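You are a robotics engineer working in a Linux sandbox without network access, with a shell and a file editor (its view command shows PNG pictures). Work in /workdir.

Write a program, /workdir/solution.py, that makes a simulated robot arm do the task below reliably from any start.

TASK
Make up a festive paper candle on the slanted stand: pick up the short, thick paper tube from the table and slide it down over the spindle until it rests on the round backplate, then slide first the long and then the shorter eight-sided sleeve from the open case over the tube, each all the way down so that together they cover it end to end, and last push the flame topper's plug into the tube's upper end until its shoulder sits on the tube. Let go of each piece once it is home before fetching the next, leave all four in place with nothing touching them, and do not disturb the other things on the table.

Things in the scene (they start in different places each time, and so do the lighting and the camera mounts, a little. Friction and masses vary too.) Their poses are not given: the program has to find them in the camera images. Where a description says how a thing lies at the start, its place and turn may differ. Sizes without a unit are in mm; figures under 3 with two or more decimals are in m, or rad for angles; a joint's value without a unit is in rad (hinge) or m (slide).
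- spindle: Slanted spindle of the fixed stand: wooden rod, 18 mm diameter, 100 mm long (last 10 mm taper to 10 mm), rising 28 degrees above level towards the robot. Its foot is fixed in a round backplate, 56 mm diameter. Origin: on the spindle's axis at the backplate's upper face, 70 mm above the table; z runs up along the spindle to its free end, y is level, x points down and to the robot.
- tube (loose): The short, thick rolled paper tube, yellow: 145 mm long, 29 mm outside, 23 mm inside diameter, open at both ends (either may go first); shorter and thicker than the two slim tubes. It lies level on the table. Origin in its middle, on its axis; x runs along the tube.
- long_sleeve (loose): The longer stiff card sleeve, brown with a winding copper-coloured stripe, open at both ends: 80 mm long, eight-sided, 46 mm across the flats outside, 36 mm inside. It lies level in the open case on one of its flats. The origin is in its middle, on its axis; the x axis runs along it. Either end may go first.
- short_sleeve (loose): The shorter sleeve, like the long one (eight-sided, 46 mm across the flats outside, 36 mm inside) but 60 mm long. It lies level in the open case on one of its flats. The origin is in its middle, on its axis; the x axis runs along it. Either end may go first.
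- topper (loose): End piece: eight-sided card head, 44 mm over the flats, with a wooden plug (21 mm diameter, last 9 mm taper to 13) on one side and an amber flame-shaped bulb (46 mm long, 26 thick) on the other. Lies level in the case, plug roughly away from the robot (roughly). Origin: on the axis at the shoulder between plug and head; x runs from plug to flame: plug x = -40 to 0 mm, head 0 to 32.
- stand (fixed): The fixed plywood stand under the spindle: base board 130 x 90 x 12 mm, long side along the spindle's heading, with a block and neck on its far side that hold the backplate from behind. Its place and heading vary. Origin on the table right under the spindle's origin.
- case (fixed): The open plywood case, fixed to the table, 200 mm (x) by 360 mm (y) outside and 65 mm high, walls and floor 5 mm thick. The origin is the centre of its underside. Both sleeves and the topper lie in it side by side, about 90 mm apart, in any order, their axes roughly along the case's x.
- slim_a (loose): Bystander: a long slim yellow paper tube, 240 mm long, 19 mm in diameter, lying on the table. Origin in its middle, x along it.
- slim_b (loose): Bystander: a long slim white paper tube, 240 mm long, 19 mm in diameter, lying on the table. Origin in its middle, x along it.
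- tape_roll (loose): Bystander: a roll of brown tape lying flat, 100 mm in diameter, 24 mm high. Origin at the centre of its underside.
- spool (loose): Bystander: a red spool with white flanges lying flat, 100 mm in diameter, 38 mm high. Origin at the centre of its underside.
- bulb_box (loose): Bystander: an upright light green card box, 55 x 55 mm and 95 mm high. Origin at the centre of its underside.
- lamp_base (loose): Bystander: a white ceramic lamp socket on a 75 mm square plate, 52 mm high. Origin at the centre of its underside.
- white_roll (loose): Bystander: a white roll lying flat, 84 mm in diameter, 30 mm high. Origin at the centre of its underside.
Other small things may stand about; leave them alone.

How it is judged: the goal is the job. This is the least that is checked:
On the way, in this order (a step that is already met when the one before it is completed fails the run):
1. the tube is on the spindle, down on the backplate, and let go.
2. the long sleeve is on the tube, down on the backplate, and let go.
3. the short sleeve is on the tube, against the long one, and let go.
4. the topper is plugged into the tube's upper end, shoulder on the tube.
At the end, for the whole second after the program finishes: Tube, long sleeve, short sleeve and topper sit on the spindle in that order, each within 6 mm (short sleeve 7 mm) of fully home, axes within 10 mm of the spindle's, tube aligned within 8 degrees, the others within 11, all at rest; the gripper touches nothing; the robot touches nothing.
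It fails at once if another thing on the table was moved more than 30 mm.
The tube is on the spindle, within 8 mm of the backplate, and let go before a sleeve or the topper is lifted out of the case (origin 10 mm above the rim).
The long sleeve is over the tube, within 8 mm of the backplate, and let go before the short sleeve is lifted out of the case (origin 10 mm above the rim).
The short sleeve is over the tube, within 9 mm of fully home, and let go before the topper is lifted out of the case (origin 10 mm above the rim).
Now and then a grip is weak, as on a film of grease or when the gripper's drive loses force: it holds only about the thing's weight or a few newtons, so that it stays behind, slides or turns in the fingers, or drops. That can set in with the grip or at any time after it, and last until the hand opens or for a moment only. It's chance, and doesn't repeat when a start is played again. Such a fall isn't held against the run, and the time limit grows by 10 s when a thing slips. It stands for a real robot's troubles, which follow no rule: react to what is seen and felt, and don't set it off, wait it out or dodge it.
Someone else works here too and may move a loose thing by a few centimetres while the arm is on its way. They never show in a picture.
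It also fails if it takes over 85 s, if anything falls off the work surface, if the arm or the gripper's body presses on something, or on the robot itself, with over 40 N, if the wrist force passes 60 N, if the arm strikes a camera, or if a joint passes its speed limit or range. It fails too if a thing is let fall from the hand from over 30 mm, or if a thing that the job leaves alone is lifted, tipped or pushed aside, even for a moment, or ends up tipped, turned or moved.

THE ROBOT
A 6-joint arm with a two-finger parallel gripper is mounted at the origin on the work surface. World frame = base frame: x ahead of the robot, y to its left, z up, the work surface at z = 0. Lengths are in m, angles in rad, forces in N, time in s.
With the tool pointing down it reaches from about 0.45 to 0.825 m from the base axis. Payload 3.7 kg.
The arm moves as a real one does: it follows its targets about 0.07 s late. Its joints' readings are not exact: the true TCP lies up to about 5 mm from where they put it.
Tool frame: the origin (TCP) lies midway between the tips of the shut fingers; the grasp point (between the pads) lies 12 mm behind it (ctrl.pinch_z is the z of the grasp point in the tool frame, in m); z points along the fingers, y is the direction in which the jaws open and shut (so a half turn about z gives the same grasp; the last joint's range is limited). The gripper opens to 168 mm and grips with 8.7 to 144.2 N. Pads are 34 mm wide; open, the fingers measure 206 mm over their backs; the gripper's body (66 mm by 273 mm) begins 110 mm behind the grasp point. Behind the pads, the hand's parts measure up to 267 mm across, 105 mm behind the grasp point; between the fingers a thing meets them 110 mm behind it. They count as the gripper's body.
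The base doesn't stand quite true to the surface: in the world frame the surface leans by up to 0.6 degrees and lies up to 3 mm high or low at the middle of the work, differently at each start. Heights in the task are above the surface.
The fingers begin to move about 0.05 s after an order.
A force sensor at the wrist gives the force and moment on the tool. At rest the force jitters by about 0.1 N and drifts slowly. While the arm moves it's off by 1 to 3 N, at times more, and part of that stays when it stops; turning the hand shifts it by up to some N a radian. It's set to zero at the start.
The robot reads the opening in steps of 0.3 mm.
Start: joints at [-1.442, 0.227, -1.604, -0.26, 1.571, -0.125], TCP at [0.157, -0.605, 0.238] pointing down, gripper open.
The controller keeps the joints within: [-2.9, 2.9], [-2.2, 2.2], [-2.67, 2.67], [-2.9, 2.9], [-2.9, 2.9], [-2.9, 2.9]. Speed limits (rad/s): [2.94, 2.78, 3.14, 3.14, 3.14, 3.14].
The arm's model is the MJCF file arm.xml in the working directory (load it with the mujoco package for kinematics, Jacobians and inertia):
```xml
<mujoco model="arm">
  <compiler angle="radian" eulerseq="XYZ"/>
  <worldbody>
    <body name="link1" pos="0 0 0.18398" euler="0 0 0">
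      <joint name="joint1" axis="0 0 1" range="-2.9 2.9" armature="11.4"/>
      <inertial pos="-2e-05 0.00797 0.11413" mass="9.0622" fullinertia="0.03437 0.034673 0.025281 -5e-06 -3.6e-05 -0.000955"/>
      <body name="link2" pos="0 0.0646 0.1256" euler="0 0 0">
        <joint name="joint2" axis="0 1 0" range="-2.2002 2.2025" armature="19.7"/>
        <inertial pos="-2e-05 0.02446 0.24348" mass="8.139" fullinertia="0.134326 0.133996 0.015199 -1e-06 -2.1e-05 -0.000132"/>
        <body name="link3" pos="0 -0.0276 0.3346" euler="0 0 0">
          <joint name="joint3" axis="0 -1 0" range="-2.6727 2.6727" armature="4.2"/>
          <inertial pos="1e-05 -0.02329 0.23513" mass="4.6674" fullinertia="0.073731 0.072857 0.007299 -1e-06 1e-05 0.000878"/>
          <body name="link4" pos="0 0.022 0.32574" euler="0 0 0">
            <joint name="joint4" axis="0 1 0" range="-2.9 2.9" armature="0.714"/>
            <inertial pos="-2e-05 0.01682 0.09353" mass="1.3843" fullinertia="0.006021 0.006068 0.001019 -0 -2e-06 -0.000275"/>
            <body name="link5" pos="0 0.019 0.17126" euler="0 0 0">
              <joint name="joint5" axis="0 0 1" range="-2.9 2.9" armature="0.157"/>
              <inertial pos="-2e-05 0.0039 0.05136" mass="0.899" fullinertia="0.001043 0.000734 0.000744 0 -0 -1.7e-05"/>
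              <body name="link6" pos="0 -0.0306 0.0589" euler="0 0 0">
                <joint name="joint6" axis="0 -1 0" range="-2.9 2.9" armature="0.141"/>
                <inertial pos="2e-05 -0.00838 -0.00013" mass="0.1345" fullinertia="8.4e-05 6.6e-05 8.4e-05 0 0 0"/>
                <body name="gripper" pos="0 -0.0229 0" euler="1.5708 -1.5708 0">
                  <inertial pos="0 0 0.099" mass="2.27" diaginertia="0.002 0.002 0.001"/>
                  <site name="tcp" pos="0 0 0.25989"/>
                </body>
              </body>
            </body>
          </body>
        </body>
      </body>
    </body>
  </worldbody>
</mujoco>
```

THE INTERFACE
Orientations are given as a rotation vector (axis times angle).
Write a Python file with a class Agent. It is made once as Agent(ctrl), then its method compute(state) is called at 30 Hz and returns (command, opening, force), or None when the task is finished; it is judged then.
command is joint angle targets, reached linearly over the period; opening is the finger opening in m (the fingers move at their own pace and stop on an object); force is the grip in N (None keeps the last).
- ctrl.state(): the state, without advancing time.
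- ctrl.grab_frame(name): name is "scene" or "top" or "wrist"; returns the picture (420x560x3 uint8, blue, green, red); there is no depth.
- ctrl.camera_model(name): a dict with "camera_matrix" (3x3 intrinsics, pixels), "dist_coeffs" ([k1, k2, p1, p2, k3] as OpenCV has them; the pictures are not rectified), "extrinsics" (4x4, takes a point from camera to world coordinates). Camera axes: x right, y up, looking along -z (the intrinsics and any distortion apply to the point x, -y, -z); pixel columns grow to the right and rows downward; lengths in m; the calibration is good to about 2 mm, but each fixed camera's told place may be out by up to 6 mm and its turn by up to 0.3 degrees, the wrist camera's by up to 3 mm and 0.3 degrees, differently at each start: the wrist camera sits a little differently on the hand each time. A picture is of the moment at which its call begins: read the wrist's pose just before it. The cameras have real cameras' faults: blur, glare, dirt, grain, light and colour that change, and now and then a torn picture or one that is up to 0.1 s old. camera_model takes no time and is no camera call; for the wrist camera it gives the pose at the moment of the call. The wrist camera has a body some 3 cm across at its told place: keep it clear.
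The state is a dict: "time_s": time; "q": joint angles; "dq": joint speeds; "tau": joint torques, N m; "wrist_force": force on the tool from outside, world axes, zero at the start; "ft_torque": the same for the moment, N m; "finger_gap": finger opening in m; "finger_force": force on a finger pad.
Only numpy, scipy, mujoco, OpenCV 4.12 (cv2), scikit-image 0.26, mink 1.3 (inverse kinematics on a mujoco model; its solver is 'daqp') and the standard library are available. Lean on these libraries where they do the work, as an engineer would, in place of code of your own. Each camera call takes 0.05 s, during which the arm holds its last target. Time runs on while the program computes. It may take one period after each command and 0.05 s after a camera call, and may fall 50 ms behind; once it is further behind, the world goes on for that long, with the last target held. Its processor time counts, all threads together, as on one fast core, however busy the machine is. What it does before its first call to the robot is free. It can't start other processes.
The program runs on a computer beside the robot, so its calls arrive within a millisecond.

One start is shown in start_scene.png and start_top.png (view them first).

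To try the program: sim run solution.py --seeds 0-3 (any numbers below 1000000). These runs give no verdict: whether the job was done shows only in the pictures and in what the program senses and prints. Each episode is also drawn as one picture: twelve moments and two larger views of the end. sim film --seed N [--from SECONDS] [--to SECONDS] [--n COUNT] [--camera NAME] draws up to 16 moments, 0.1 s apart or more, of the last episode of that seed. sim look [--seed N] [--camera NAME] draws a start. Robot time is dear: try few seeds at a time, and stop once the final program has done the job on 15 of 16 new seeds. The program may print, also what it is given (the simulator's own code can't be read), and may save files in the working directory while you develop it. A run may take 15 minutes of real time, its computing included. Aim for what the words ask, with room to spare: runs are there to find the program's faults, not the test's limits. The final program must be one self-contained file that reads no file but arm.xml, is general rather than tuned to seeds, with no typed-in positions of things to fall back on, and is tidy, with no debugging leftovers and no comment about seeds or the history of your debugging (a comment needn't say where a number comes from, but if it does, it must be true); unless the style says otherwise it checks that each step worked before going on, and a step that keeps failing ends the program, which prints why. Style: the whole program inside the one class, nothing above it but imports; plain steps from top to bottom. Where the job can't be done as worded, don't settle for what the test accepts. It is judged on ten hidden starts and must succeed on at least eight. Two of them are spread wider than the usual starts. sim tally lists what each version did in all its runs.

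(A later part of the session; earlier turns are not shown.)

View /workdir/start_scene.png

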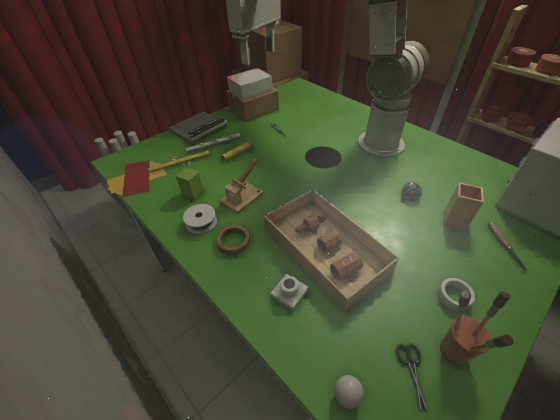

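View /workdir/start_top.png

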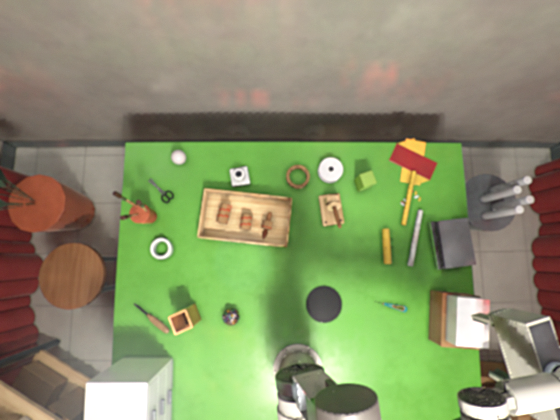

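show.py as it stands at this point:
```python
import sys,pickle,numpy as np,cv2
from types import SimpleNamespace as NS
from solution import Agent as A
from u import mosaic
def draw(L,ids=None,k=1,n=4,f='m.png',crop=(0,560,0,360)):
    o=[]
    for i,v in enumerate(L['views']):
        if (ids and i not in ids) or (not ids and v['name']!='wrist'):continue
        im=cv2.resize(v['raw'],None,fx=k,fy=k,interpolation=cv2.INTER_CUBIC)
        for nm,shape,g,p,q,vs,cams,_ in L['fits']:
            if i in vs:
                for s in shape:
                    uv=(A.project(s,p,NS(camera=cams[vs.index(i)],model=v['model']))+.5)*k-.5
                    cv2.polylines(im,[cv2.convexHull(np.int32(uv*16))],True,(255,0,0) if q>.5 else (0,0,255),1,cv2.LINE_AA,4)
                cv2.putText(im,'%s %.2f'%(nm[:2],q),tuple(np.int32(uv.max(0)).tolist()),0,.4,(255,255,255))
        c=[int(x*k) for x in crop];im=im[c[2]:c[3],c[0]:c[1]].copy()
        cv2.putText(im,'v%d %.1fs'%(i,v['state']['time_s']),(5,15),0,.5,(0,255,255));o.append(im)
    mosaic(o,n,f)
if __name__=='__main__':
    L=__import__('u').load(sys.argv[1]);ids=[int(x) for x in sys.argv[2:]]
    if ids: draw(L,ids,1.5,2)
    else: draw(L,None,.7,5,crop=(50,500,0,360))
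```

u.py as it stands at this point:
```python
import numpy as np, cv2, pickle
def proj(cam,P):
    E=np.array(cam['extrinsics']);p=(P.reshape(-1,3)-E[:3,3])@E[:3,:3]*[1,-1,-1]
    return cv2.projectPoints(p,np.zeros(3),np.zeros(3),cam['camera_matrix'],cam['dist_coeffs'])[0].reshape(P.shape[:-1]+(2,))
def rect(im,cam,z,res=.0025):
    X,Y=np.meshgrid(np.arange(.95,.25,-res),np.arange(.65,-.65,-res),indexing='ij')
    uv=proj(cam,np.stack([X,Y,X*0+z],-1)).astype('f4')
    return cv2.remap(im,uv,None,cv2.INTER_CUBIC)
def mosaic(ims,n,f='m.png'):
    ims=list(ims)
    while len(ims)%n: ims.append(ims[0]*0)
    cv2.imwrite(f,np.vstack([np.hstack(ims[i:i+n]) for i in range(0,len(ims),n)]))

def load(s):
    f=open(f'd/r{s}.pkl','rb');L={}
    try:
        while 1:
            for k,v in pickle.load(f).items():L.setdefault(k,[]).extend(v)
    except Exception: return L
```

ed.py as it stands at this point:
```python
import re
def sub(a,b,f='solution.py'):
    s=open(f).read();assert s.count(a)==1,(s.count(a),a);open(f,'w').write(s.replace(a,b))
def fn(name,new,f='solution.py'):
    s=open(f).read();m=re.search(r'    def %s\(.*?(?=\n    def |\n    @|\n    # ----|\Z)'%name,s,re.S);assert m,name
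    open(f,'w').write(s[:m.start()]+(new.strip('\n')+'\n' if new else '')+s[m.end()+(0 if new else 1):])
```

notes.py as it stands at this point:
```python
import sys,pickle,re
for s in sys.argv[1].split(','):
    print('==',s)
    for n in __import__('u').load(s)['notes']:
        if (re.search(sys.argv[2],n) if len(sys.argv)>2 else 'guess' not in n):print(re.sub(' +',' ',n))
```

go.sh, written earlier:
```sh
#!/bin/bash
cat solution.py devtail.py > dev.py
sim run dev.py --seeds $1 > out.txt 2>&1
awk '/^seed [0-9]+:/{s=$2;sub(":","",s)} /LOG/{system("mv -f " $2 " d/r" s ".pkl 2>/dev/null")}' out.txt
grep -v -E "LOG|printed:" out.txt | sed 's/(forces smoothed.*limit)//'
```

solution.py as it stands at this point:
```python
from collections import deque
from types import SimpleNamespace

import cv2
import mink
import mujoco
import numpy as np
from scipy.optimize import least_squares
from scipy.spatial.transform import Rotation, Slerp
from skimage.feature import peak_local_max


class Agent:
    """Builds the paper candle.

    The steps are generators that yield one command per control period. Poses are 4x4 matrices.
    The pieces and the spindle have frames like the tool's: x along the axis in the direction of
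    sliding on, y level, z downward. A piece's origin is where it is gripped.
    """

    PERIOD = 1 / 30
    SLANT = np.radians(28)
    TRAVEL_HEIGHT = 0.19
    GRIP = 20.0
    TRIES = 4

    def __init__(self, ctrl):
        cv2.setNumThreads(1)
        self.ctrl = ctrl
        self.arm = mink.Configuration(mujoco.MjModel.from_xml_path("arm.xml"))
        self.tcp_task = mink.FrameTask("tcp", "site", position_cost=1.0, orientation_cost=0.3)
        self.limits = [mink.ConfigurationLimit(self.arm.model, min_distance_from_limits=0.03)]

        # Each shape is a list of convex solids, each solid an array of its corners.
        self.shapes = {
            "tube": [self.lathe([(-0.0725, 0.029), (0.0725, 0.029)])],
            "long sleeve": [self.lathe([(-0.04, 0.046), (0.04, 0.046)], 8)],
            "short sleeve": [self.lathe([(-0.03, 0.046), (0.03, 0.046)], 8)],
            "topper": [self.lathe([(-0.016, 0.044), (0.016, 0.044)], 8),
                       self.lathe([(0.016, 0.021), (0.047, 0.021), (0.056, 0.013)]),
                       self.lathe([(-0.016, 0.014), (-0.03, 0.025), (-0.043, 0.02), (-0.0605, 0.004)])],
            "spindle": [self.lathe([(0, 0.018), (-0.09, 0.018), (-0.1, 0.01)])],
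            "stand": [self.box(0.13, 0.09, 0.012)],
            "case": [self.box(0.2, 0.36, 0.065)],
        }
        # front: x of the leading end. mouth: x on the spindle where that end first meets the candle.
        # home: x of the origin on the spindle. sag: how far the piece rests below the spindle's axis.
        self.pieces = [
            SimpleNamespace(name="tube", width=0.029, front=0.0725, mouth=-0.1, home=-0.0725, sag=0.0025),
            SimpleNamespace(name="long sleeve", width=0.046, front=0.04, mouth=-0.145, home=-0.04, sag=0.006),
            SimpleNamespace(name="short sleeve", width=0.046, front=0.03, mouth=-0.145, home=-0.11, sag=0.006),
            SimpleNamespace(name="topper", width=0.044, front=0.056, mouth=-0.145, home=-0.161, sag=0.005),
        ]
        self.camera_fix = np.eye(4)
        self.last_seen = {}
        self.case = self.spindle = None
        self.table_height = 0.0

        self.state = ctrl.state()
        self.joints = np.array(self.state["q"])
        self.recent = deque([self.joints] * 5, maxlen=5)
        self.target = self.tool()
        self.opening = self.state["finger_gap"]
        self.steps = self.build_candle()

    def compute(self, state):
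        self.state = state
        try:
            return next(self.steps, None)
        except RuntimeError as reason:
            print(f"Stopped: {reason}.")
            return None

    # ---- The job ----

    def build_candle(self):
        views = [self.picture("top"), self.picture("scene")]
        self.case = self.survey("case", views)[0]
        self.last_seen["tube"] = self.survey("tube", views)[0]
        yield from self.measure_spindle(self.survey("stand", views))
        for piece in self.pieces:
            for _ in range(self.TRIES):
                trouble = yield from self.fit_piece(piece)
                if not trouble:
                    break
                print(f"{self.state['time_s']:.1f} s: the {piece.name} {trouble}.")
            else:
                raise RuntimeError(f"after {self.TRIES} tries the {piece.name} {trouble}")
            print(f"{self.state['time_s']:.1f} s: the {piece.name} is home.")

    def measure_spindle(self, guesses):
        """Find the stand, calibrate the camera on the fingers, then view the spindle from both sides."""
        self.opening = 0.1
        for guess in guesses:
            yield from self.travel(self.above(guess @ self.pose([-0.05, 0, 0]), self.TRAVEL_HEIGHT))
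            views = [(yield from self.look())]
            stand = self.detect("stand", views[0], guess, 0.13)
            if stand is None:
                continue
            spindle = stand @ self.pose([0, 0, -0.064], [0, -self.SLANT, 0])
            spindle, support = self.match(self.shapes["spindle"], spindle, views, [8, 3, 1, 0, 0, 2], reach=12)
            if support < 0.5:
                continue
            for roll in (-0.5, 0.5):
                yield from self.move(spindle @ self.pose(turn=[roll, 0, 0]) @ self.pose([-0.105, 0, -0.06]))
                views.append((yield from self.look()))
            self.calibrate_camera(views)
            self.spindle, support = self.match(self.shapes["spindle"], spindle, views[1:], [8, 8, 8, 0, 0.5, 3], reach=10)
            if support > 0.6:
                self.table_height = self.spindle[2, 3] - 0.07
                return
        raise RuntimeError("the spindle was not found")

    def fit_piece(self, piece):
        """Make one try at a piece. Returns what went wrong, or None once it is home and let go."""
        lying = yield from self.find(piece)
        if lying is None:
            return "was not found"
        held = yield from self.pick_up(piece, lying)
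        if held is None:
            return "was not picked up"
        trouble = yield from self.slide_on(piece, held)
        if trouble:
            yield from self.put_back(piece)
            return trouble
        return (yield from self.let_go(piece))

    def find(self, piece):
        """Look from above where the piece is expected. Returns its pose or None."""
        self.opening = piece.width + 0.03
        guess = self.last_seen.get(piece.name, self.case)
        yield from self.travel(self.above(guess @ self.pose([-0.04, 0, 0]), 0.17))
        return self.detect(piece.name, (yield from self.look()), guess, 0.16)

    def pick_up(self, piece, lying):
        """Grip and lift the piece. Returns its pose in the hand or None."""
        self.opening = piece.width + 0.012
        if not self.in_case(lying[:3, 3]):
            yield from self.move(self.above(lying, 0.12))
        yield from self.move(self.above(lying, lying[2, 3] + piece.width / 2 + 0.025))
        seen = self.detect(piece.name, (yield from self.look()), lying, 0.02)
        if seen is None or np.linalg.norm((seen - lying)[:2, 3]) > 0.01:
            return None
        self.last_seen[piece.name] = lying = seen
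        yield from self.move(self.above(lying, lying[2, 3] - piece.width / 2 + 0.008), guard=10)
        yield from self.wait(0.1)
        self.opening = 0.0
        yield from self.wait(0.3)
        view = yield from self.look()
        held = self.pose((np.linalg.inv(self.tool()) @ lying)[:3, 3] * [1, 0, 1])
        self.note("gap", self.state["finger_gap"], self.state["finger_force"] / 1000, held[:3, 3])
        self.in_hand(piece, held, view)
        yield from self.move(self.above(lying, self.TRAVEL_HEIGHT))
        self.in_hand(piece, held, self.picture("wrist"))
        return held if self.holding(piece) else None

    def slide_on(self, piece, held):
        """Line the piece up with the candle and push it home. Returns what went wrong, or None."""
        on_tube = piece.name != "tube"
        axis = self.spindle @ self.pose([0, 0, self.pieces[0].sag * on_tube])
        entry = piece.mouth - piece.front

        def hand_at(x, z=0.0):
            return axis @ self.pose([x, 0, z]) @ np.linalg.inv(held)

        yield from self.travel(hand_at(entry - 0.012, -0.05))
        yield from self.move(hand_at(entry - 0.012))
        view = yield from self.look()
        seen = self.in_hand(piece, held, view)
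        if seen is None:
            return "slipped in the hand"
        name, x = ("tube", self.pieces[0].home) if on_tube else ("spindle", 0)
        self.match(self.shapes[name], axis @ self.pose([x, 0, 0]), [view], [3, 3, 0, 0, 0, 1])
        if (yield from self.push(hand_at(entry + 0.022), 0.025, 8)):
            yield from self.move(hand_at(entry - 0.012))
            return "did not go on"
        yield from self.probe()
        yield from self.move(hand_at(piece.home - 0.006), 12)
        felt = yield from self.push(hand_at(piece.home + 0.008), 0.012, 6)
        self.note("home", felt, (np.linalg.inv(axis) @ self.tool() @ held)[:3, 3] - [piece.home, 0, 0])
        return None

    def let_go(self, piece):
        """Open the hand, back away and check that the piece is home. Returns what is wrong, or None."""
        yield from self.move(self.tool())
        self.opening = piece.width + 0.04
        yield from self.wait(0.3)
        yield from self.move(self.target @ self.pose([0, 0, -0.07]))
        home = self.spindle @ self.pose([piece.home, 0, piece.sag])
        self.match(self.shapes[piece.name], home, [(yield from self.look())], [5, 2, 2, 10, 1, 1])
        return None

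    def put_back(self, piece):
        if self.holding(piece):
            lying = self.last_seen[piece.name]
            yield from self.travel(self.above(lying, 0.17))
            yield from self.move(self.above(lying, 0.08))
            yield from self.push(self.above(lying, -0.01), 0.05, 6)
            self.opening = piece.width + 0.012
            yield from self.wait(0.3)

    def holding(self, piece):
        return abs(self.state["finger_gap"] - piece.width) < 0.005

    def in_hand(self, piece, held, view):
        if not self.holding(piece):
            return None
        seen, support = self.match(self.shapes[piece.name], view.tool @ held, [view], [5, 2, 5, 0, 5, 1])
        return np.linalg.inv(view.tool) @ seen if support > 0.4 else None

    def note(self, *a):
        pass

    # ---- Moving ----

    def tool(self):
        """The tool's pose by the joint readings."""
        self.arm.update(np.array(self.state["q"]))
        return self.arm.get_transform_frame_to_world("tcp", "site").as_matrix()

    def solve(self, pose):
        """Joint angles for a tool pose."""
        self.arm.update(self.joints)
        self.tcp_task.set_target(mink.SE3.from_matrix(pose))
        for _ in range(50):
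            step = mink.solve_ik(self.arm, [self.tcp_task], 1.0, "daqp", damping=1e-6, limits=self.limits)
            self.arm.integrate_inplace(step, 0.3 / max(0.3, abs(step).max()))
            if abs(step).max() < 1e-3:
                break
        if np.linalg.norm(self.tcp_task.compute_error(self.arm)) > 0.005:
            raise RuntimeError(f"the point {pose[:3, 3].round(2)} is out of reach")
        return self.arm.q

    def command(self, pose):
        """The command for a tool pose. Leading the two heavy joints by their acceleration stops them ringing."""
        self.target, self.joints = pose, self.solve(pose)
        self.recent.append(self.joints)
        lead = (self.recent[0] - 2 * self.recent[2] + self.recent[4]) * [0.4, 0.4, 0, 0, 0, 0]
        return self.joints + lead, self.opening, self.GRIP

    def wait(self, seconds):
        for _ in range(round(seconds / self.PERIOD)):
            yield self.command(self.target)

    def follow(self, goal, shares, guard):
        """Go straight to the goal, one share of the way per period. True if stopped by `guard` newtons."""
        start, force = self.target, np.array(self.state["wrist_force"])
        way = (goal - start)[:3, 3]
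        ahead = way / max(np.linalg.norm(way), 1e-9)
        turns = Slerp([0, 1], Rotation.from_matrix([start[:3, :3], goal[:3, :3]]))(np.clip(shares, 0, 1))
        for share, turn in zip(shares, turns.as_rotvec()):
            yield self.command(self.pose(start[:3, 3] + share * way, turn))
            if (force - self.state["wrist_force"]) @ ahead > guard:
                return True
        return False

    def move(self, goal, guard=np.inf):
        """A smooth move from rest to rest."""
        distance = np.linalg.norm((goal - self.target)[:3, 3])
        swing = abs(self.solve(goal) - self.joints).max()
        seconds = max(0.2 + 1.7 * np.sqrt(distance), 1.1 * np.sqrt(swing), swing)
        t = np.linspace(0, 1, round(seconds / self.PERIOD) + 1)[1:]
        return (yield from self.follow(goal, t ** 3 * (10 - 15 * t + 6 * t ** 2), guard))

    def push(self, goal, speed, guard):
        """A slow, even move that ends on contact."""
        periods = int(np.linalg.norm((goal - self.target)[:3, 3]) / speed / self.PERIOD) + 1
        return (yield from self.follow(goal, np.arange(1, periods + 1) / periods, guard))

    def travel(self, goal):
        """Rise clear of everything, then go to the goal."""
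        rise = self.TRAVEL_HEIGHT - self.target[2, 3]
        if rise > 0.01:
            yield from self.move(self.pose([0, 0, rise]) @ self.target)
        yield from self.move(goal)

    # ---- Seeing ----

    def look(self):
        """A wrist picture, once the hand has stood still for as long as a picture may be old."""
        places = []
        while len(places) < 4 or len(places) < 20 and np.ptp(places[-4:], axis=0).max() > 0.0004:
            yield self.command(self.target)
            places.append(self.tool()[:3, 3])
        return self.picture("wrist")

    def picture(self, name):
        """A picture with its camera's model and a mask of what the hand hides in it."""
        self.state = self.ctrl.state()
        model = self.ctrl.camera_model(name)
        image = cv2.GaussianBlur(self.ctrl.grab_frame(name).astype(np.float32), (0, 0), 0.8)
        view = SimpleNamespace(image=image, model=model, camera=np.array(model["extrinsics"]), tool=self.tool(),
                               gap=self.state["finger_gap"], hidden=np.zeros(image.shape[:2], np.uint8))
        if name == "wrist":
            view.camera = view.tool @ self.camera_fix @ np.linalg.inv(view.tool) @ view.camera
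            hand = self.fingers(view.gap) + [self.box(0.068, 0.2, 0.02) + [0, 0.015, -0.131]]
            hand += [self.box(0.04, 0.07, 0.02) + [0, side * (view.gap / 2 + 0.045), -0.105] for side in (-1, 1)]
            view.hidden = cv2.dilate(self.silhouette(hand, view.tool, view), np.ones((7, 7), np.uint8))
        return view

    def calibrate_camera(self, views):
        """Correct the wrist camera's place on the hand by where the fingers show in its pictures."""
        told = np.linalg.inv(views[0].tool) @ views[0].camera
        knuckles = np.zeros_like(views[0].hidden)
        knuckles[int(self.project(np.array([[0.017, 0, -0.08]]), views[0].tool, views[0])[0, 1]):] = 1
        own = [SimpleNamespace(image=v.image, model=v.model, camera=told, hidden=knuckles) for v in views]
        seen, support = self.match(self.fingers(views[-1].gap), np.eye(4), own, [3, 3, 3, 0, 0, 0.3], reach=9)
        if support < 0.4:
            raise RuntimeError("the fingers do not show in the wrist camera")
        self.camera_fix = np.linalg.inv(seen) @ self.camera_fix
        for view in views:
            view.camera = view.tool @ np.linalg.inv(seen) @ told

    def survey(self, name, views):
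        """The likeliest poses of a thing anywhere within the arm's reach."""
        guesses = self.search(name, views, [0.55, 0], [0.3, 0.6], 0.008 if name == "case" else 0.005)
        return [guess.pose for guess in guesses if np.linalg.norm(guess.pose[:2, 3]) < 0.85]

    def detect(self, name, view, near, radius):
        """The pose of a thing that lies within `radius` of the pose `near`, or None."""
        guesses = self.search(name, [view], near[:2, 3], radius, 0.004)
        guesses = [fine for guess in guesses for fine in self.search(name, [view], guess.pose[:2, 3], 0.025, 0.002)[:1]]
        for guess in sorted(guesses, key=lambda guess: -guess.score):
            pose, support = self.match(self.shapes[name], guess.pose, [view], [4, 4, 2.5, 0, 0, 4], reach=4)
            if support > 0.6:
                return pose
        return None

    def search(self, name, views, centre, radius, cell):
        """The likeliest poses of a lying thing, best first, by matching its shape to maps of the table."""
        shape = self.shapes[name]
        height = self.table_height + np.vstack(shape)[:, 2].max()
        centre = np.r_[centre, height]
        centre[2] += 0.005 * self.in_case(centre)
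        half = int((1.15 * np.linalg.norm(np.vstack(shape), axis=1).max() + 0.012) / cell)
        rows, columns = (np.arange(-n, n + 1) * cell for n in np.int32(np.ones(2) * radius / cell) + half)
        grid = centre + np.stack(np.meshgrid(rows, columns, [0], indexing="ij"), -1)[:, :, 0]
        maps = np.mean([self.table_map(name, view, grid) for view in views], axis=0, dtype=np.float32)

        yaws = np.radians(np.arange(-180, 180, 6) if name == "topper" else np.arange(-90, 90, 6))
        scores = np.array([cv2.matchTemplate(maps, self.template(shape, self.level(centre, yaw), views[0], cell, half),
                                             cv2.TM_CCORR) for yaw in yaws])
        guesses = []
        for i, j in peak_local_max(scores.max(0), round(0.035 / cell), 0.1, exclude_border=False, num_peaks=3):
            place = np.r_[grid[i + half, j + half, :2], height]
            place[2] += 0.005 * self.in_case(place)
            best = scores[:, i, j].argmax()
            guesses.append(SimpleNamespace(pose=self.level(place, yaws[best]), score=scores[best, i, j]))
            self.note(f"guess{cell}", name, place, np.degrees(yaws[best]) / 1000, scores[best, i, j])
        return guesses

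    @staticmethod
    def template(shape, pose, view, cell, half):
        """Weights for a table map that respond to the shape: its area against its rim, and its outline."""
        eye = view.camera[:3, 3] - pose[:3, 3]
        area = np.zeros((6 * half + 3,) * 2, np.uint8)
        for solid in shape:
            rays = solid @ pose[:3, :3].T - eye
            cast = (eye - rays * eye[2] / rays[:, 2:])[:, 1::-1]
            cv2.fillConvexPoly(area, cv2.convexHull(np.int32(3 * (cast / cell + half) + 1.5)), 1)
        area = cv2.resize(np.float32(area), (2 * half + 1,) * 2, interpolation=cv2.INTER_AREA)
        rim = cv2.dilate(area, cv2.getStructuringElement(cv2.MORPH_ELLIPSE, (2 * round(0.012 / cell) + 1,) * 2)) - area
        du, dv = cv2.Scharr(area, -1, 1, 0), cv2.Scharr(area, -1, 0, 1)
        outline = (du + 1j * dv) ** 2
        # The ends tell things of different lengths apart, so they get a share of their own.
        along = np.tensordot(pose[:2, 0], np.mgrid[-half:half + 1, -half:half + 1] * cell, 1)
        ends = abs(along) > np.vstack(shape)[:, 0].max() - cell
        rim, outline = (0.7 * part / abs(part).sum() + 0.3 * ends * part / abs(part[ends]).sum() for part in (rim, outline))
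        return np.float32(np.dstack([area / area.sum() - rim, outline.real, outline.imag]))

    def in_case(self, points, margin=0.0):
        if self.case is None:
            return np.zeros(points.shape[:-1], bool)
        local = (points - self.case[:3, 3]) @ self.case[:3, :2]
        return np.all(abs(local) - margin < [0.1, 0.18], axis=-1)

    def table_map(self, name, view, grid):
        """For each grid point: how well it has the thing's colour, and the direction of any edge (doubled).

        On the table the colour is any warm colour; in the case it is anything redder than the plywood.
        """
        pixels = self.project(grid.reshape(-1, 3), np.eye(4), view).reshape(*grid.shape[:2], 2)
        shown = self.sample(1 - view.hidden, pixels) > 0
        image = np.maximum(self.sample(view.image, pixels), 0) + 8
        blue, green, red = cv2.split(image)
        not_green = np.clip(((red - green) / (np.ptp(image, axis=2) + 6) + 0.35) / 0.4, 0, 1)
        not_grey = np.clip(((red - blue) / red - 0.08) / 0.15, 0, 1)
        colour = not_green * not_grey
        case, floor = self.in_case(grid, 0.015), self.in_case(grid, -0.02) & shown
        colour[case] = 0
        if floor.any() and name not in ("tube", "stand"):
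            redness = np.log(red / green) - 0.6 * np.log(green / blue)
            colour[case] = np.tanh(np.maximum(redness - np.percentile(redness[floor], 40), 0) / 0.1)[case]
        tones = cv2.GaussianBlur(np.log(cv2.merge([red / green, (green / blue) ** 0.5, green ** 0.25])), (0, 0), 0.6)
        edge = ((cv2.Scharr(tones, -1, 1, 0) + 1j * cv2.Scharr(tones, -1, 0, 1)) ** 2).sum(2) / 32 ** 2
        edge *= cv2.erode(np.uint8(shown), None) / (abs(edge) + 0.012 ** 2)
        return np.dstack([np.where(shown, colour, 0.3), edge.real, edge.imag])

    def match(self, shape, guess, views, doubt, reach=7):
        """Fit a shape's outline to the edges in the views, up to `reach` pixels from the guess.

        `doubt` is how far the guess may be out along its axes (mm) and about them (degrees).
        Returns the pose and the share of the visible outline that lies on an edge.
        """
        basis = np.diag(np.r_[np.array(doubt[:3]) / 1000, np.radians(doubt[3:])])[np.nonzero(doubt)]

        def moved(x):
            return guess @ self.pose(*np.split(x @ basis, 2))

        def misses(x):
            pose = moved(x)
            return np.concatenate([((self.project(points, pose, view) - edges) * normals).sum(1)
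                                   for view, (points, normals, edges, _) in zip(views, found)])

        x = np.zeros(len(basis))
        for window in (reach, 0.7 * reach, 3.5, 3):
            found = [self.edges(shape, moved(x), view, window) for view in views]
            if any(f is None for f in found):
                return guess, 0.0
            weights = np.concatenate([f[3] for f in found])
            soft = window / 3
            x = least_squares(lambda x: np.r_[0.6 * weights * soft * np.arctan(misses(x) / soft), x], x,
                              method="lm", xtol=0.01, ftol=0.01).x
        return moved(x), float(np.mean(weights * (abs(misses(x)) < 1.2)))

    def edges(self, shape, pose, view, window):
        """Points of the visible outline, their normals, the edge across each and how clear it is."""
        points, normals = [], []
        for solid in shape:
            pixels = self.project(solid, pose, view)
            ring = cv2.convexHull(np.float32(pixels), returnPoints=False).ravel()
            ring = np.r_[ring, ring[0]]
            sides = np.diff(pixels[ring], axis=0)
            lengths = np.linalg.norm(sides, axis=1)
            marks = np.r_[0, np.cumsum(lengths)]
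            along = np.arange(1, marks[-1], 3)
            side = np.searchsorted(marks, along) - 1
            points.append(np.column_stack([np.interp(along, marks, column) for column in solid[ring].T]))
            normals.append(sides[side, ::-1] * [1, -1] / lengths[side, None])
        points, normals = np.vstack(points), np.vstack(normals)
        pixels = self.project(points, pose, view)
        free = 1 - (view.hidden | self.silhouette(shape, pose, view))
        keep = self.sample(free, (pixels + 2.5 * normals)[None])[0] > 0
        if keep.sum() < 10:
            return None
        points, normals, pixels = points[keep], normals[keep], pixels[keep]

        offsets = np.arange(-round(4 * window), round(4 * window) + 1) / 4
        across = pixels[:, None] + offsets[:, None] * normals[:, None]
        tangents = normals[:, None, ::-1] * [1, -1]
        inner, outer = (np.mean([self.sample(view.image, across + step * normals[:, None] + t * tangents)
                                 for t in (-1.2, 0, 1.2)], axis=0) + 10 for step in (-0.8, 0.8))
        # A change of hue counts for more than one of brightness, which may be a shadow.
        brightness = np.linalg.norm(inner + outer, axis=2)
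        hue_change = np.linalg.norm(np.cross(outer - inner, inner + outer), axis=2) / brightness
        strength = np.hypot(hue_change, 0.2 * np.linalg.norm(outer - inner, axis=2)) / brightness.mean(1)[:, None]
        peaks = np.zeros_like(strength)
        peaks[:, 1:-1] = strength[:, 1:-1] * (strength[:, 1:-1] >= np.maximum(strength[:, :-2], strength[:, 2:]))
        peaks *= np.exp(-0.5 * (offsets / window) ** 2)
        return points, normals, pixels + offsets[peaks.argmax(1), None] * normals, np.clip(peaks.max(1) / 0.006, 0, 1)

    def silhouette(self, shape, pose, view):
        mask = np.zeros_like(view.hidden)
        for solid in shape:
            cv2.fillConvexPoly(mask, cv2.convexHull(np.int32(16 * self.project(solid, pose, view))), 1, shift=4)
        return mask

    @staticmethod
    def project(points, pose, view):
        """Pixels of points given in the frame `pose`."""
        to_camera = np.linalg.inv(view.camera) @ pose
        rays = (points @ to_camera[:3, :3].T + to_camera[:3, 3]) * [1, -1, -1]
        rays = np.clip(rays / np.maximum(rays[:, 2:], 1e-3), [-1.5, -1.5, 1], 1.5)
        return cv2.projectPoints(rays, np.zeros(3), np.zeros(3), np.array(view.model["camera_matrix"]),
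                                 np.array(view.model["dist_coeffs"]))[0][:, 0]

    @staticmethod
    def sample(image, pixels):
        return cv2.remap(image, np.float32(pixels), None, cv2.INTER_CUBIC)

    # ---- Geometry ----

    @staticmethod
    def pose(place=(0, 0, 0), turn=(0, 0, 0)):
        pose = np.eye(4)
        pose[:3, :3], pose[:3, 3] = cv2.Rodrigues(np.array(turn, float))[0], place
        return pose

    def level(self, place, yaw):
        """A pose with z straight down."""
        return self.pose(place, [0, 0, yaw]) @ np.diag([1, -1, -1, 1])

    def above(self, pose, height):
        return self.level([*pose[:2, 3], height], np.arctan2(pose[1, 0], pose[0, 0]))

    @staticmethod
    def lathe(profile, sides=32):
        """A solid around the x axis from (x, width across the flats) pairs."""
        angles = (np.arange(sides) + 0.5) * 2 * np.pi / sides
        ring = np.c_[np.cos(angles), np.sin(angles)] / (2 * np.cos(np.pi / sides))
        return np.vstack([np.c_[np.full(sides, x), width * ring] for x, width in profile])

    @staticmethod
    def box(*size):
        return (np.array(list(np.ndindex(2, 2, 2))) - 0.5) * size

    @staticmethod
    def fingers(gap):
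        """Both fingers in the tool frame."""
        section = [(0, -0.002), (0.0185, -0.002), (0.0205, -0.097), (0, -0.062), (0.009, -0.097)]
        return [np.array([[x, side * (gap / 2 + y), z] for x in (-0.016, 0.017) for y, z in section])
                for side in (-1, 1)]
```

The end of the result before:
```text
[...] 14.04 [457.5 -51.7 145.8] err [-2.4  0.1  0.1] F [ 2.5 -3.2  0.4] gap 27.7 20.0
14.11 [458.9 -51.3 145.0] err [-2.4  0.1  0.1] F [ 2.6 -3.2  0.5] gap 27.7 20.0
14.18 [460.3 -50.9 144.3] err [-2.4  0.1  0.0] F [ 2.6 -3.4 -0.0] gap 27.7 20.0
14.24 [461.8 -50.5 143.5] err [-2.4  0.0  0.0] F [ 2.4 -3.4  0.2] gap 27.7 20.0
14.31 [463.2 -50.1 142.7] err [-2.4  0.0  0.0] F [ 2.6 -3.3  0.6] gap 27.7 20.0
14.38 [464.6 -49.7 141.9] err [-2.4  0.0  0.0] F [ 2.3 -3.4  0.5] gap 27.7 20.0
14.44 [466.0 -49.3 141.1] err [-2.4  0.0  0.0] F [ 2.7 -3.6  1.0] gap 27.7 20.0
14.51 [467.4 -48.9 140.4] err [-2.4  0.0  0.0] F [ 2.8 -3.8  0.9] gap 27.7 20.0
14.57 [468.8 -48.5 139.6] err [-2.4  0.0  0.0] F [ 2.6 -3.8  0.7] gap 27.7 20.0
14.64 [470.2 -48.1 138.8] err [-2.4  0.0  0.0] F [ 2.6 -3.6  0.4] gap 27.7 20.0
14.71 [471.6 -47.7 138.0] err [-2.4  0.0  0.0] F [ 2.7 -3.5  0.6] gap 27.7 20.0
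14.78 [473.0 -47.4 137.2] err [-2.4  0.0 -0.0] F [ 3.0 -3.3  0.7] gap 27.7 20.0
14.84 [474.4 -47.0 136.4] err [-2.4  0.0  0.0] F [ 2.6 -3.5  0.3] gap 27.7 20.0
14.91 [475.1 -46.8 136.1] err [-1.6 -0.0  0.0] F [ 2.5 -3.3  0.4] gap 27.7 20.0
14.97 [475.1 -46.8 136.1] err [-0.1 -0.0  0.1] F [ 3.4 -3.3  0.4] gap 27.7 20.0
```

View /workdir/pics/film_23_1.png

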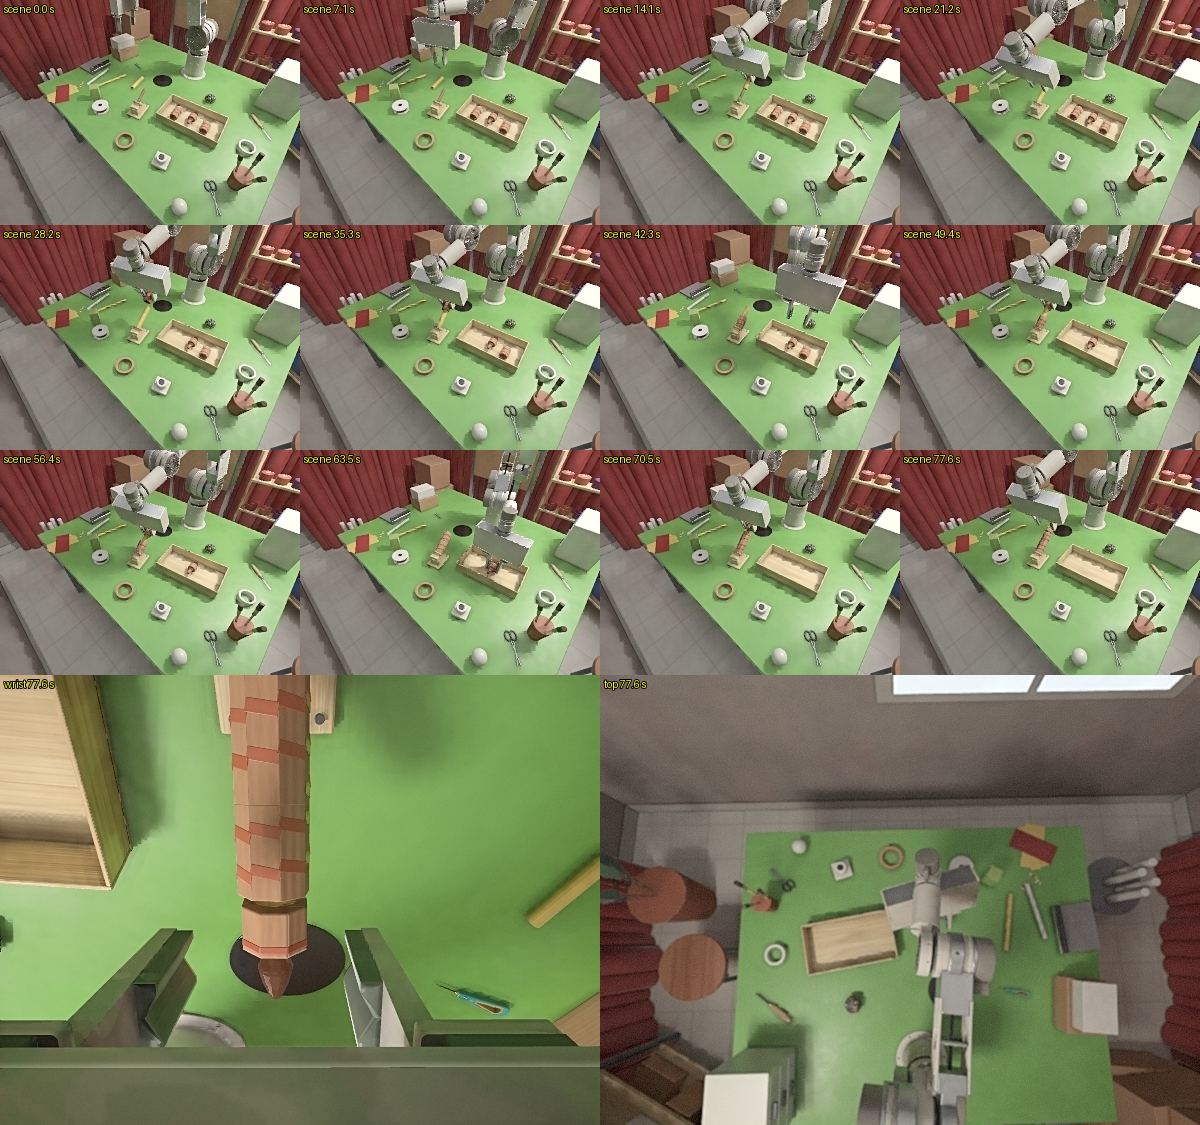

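```bash
cd /workdir; python -c "
from show import *;from u import load
draw(load(1),[9,10,15,22,27,28],2.2,3,crop=(140,380,0,360))"
```

View /workdir/m.png

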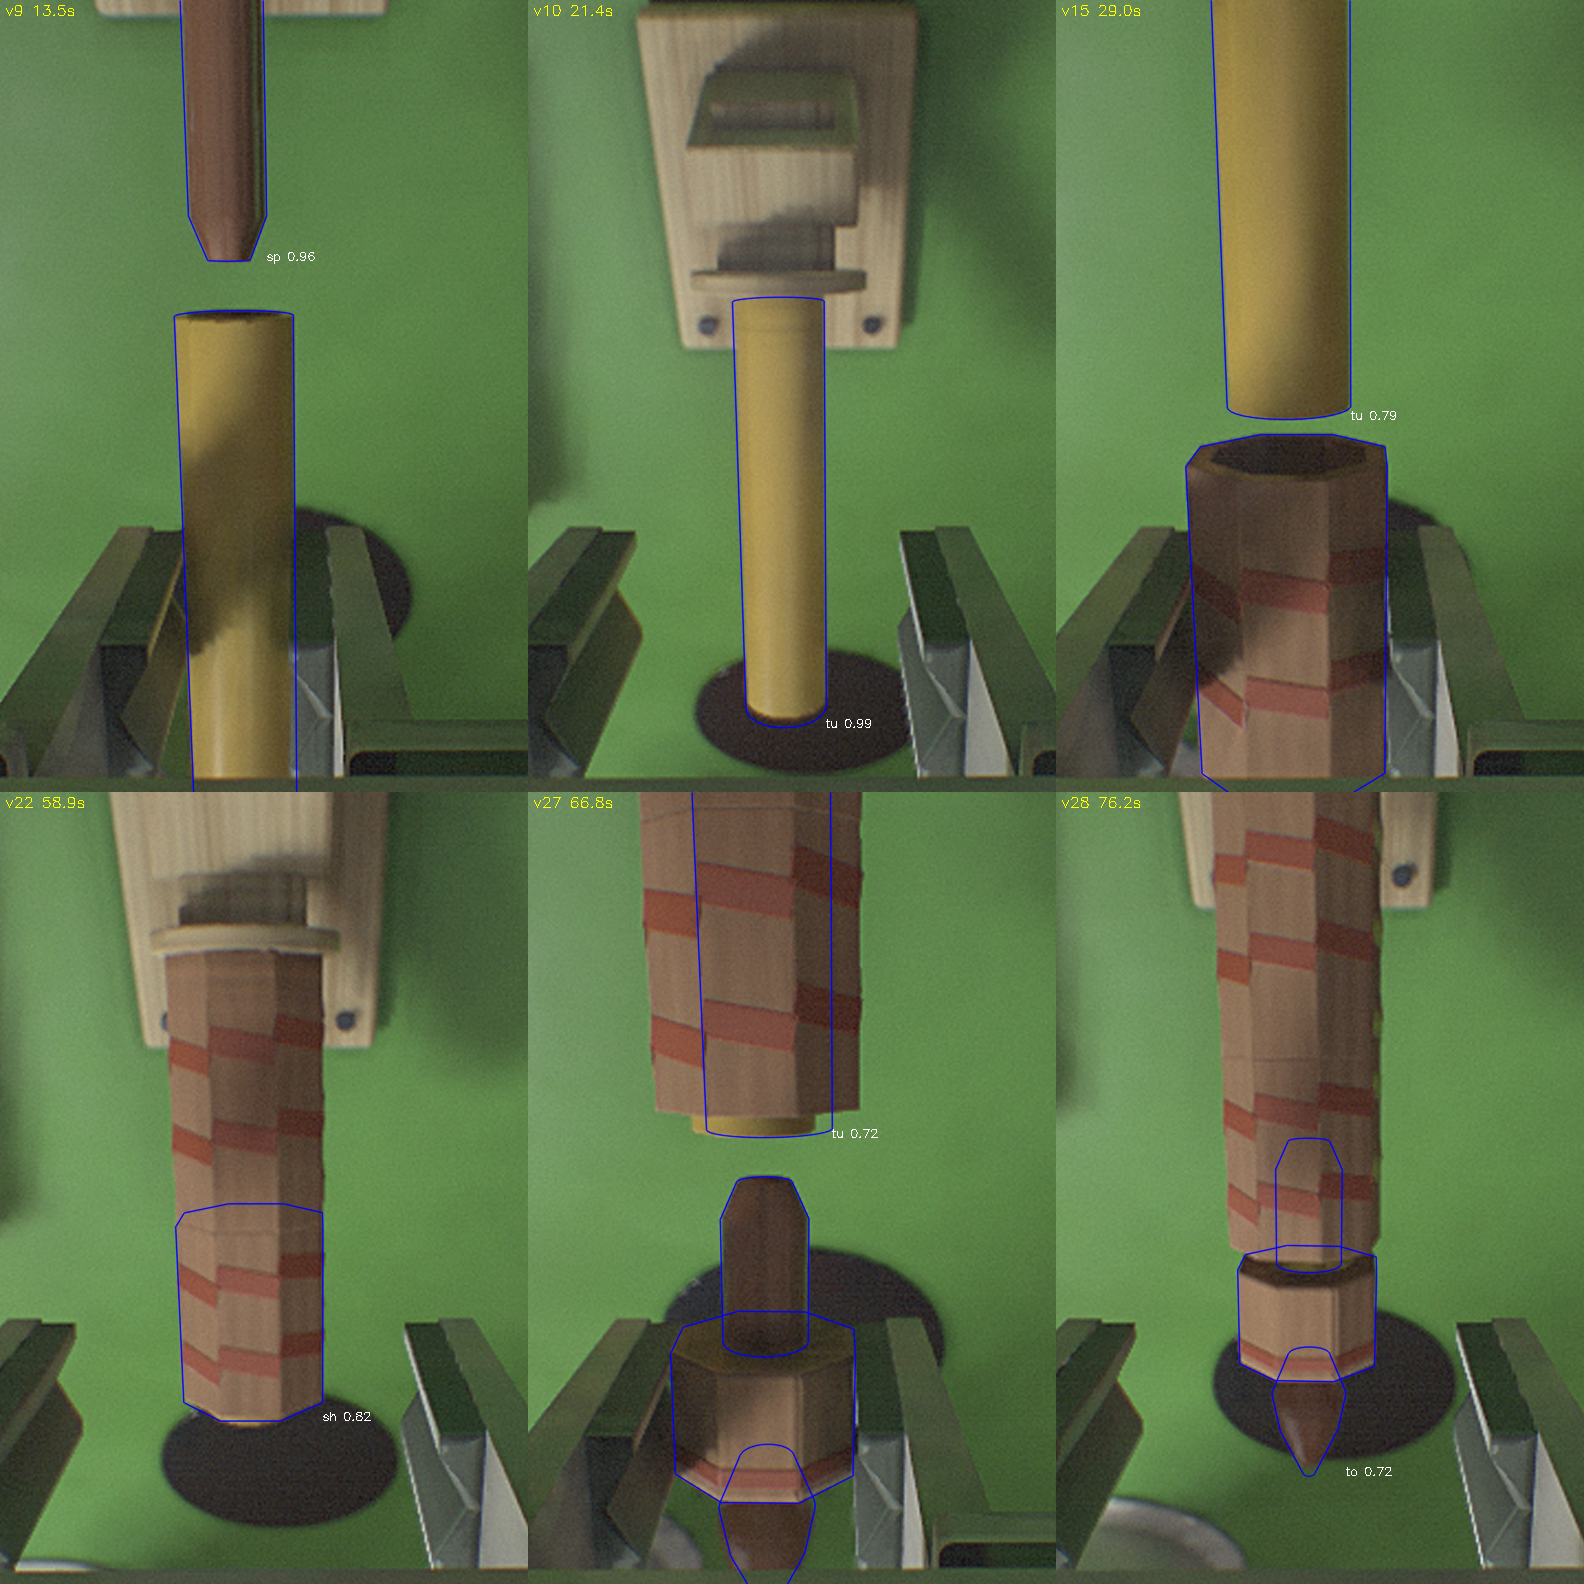

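```bash
cd /workdir; python - <<'E'
from ed import *
s=open('solution.py').read()
a=s.index('    # ---- The job ----');b=s.index('    # ---- Moving ----')
s=s[:a]+'''    # ---- The job ----

    def build_candle(self):
        views = [self.picture("top"), self.picture("scene")]
        self.case = self.survey("case", views)[0]
        tube = self.survey("tube", views)[0]
        yield from self.measure_spindle(self.survey("stand", views))
        for piece in self.pieces:
            piece.place = tube if piece.name == "tube" else self.case
            for _ in range(self.TRIES):
                try:
                    yield from self.find(piece)
                    yield from self.pick_up(piece)
                    yield from self.slide_on(piece)
                    yield from self.seat(piece)
                    break
                except self.Mishap as mishap:
                    print(f"{self.state['time_s']:.1f} s: the {piece.name} {mishap}.")
                    yield from self.put_back(piece)
            else:
                raise RuntimeError(f"{self.TRIES} tries at the {piece.name} failed")
            print(f"{self.state['time_s']:.1f} s: the {piece.name} is home.")

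    def measure_spindle(self, guesses):
        """Find the stand, calibrate the camera on the fingers, then view the spindle from both sides."""
        self.opening = 0.1
        shape = self.shapes["spindle"]
        for guess in guesses[:1] + guesses:
            yield from self.travel(self.above(guess @ self.pose([-0.05, 0, 0]), self.TRAVEL_HEIGHT))
            views = [(yield from self.look())]
            stand = self.detect("stand", views[0], guess, 0.06)
            if stand is None:
                continue
            spindle = stand @ self.pose([0, 0, -0.064], [0, -self.SLANT, 0])
            spindle, support = self.match(shape, spindle, views, [3, 3, 1, 0, 0, 2])
            if support < 0.3:
                continue
            for roll in (0.5, -0.5):
                yield from self.move(spindle @ self.pose(turn=[-roll, 0, 0]) @ self.pose([-0.105, 0, -0.06]))
                views += [(yield from self.look()), self.picture("wrist")]
            self.calibrate_camera(views)
            self.spindle, support = self.match(shape, spindle, views[1:], [8, 8, 8, 0, 0.5, 3], reach=10)
            if support > 0.5:
                self.table_height = self.spindle[2, 3] - 0.07
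                return
        raise RuntimeError("the spindle was not found")

    def find(self, piece):
        """Look from above where the piece is expected, and note where it lies."""
        self.opening = piece.width + 0.03
        yield from self.travel(self.above(piece.place @ self.pose([-0.04, 0, 0]), self.TRAVEL_HEIGHT))
        lying = self.detect(piece.name, (yield from self.look()), piece.place, 0.16)
        if lying is None:
            raise self.Mishap("was not found")
        piece.place = lying

    def pick_up(self, piece):
        """Look again from just above the piece, then grip and lift it."""
        self.opening = piece.width + 0.012
        if not self.in_case(piece.place[:3, 3]):
            yield from self.move(self.above(piece.place, 0.14))
        yield from self.move(self.above(piece.place, piece.place[2, 3] + piece.width / 2 + 0.025))
        lying = self.detect(piece.name, (yield from self.look()), piece.place, 0.02)
        if lying is None or np.linalg.norm((lying - piece.place)[:2, 3]) > 0.01:
            raise self.Mishap("is no longer where it was")
        piece.place = lying
        yield from self.move(self.above(lying, lying[2, 3] - piece.width / 2 + 0.007), guard=10)
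        yield from self.grip(piece, lying)
        yield from self.move(self.above(lying, self.TRAVEL_HEIGHT))
        yield from self.check_hold(piece)

    def slide_on(self, piece):
        """Line the piece up with the candle and feed its leading end on; if it catches, try higher and lower."""
        entry = piece.mouth - piece.front
        yield from self.move(self.hand_for(piece, entry - 0.015, -0.05))
        yield from self.check_hold(piece)
        for drop in (0, -0.003, 0.003):
            yield from self.move(self.hand_for(piece, entry - 0.008, drop))
            yield from self.wait(0.1)
            caught = yield from self.push(self.hand_for(piece, entry + 0.015, drop), 0.022, 8)
            shifted = yield from self.check_hold(piece)
            if not caught and not shifted:
                return
        raise self.Mishap("did not go on")

    def seat(self, piece):
        """Push the piece home, let go and look; if it stopped short, grip it again and push once more."""
        for _ in range(self.TRIES):
            yield from self.move(self.hand_for(piece, piece.home - 0.005), guard=12)
            yield from self.wait(0.1)
            stopped = yield from self.push(self.hand_for(piece, piece.home + 0.005), 0.012, 6)
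            felt_short = piece.home - (np.linalg.inv(self.spindle) @ self.tool() @ piece.held)[0, 3]
            self.note("home", stopped, felt_short)
            yield from self.let_go(piece.width + 0.03)
            yield from self.move(self.target @ self.pose([0, 0, -0.06]))
            seen = yield from self.inspect(piece)
            if seen is None:
                if stopped and abs(felt_short) < 0.003:
                    return
                piece.place = self.spindle @ self.pose([piece.home, 0, 0])
                raise self.Mishap("is not on the spindle")
            self.note("seen short", piece.home - seen)
            if piece.home - seen < 0.003:
                return
            print(f"{self.state['time_s']:.1f} s: the {piece.name} is {1000 * (piece.home - seen):.0f} mm short.")
            resting = self.spindle @ self.pose([seen, 0, piece.sag])
            yield from self.move(resting @ self.pose([0, 0, -0.05]))
            yield from self.move(resting @ self.pose([0, 0, 0.014]), guard=10)
            yield from self.grip(piece, resting)
        raise RuntimeError(f"the {piece.name} will not go all the way home")

    def inspect(self, piece):
        """Look straight down on the piece's upper end. Returns the x of its origin on the spindle, or None."""
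        shape = self.shapes[piece.name][:2]
        upper_end = piece.home + shape[0][:, 0].min()
        yield from self.move(self.spindle @ self.pose([upper_end - 0.1, 0, -0.045]))
        guesses = [self.spindle @ self.pose([piece.home - short, 0, piece.sag]) for short in np.arange(0, 0.07, 0.007)]
        for _ in range(2):
            seen = self.best_match(shape, guesses, (yield from self.look()), [5, 2, 2, 10, 1, 1])
            if seen is not None:
                return (np.linalg.inv(self.spindle) @ seen)[0, 3]
        return None

    def put_back(self, piece):
        """If the piece is still in the hand, lay it down where it was picked up."""
        try:
            if self.carried:
                yield from self.travel(self.above(piece.place, self.TRAVEL_HEIGHT))
                yield from self.move(self.above(piece.place, 0.08))
                yield from self.push(self.above(piece.place, piece.place[2, 3] - piece.width / 2 + 0.009), 0.04, 6)
                yield from self.let_go(piece.width + 0.012)
        except self.Mishap as mishap:
            print(f"{self.state['time_s']:.1f} s: the {piece.name} {mishap}.")

    # ---- Holding ----

    def grip(self, piece, pose):
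        """Shut the jaws on the piece at `pose`; they centre it and square it up."""
        yield from self.wait(0.1)
        self.opening = 0.0
        yield from self.wait(0.3 + 7 * max(self.state["finger_gap"] - piece.width, 0))
        piece.held = self.pose((np.linalg.inv(self.tool()) @ pose)[:3, 3] * [1, 0, 1])
        self.note("gap", self.state["finger_gap"], self.state["finger_force"] / 1000, piece.held[:3, 3])
        if abs(self.state["finger_gap"] - piece.width) > 0.005:
            yield from self.let_go(max(self.state["finger_gap"], piece.width) + 0.012)
            raise self.Mishap("was missed by the jaws")
        self.carried = piece

    def let_go(self, opening):
        self.carried = None
        yield self.command(self.tool())
        self.opening = opening
        yield from self.wait(0.35)

    def check_hold(self, piece):
        """Look at the piece in the hand. If it has shifted, take on its new pose and return True."""
        shifts = [self.pose([x, 0, 0], [0, tilt, 0]) for tilt in (0, -0.25, 0.25) for x in (0, -0.007, 0.007, -0.014, 0.014)]
        for _ in range(2):
            yield self.command(self.target)
            view = self.picture("wrist")
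            expected = view.tool @ piece.held
            seen = self.best_match(self.shapes[piece.name], [expected @ shift for shift in shifts], view, [5, 1, 4, 2, 4, 0.5])
            if seen is not None:
                change = np.linalg.inv(expected) @ seen
                if abs(change[0, 3]) < 0.0025 and abs(change[2, 3]) < 0.004 and abs(change[2, 0]) < 0.06:
                    return False
        if seen is None:
            raise self.Mishap("slipped in the fingers")
        piece.held = piece.held @ self.pose(change[:3, 3] * [1, 0, 1], [0, -np.arcsin(change[2, 0]), 0])
        print(f"{self.state['time_s']:.1f} s: the {piece.name} shifted in the fingers.")
        return True

    def hand_for(self, piece, x, drop=0.0):
        """The tool pose that puts the held piece at x on the spindle, centred on what it slides along."""
        sag = 0 if piece.name == "tube" else self.pieces[0].sag
        return self.spindle @ self.pose([x, 0, sag + drop]) @ np.linalg.inv(piece.held)

    def note(self, *a):
        pass

'''+s[b:]
open('solution.py','w').write(s)
sub('''    TRIES = 4
''','''    TRIES = 4

    class Mishap(Exception):
        """Something went wrong with a piece, and another try may put it right."""
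''')
sub('''                       self.lathe([(0.016, 0.021), (0.047, 0.021), (0.056, 0.013)]),
''','')
sub('''(-0.0605, 0.004)])],''','''(-0.0605, 0.004)]),
                       self.lathe([(0.016, 0.021), (0.047, 0.021), (0.056, 0.013)])],''')
sub('''        self.last_seen = {}
        self.case = self.spindle = None''','''        self.case = self.spindle = self.carried = None''')
sub('''        self.target, self.joints = pose, self.solve(pose)
''','''        if self.carried and self.state["finger_gap"] < self.carried.width - 0.008:
            self.carried.place, self.carried = self.tool(), None
            raise self.Mishap("fell out of the fingers")
        self.target, self.joints = pose, self.solve(pose)
''')
sub('''    def match(self''','''    def best_match(self, shape, guesses, view, doubt):
        """The best fit that any of the guesses leads to, or None if none is convincing."""
        best, best_support = None, 0.55
        for guess in guesses:
            pose, support = self.match(shape, guess, [view], doubt)
            if support > best_support:
                best, best_support = pose, support + 0.05
            if support > 0.85:
                break
        return best

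    def match(self''')
sub('''        return moved(x), float(np.mean(weights * (abs(misses(x)) < 1.2)))''','''        facing = np.vstack([f[1] for f in found]) ** 2
        return moved(x), min(weights * (abs(misses(x)) < 1.5) @ facing / (facing.sum(0) + 0.5))''')
sub('''Returns the pose and the share of the visible outline that lies on an edge.''','''Returns the pose and its support: the share of the visible outline that lies on an edge,
        counted for the upright and the level stretches apart, whichever is lower.''')
sub('''        brightness = np.linalg.norm(inner + outer, axis=2)
        hue_change = np.linalg.norm(np.cross(outer - inner, inner + outer), axis=2) / brightness
        strength = np.hypot(hue_change, 0.2 * np.linalg.norm(outer - inner, axis=2)) / brightness.mean(1)[:, None]
''','''        tone = (inner + outer).mean(1, keepdims=True)
        brightness = np.linalg.norm(tone, axis=2)
        hue_change = np.linalg.norm(np.cross(outer - inner, tone), axis=2) / brightness
        strength = np.hypot(hue_change, 0.2 * np.linalg.norm(outer - inner, axis=2)) / brightness
''')
sub('[(-0.0725, 0.029), (0.0725, 0.029)]','[(-0.0725, 0.0285), (0.0725, 0.0285)]')
E
time ./go.sh 2-7; python notes.py 2,3,4,5,6,7 | sed 's/ at .*//'
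```

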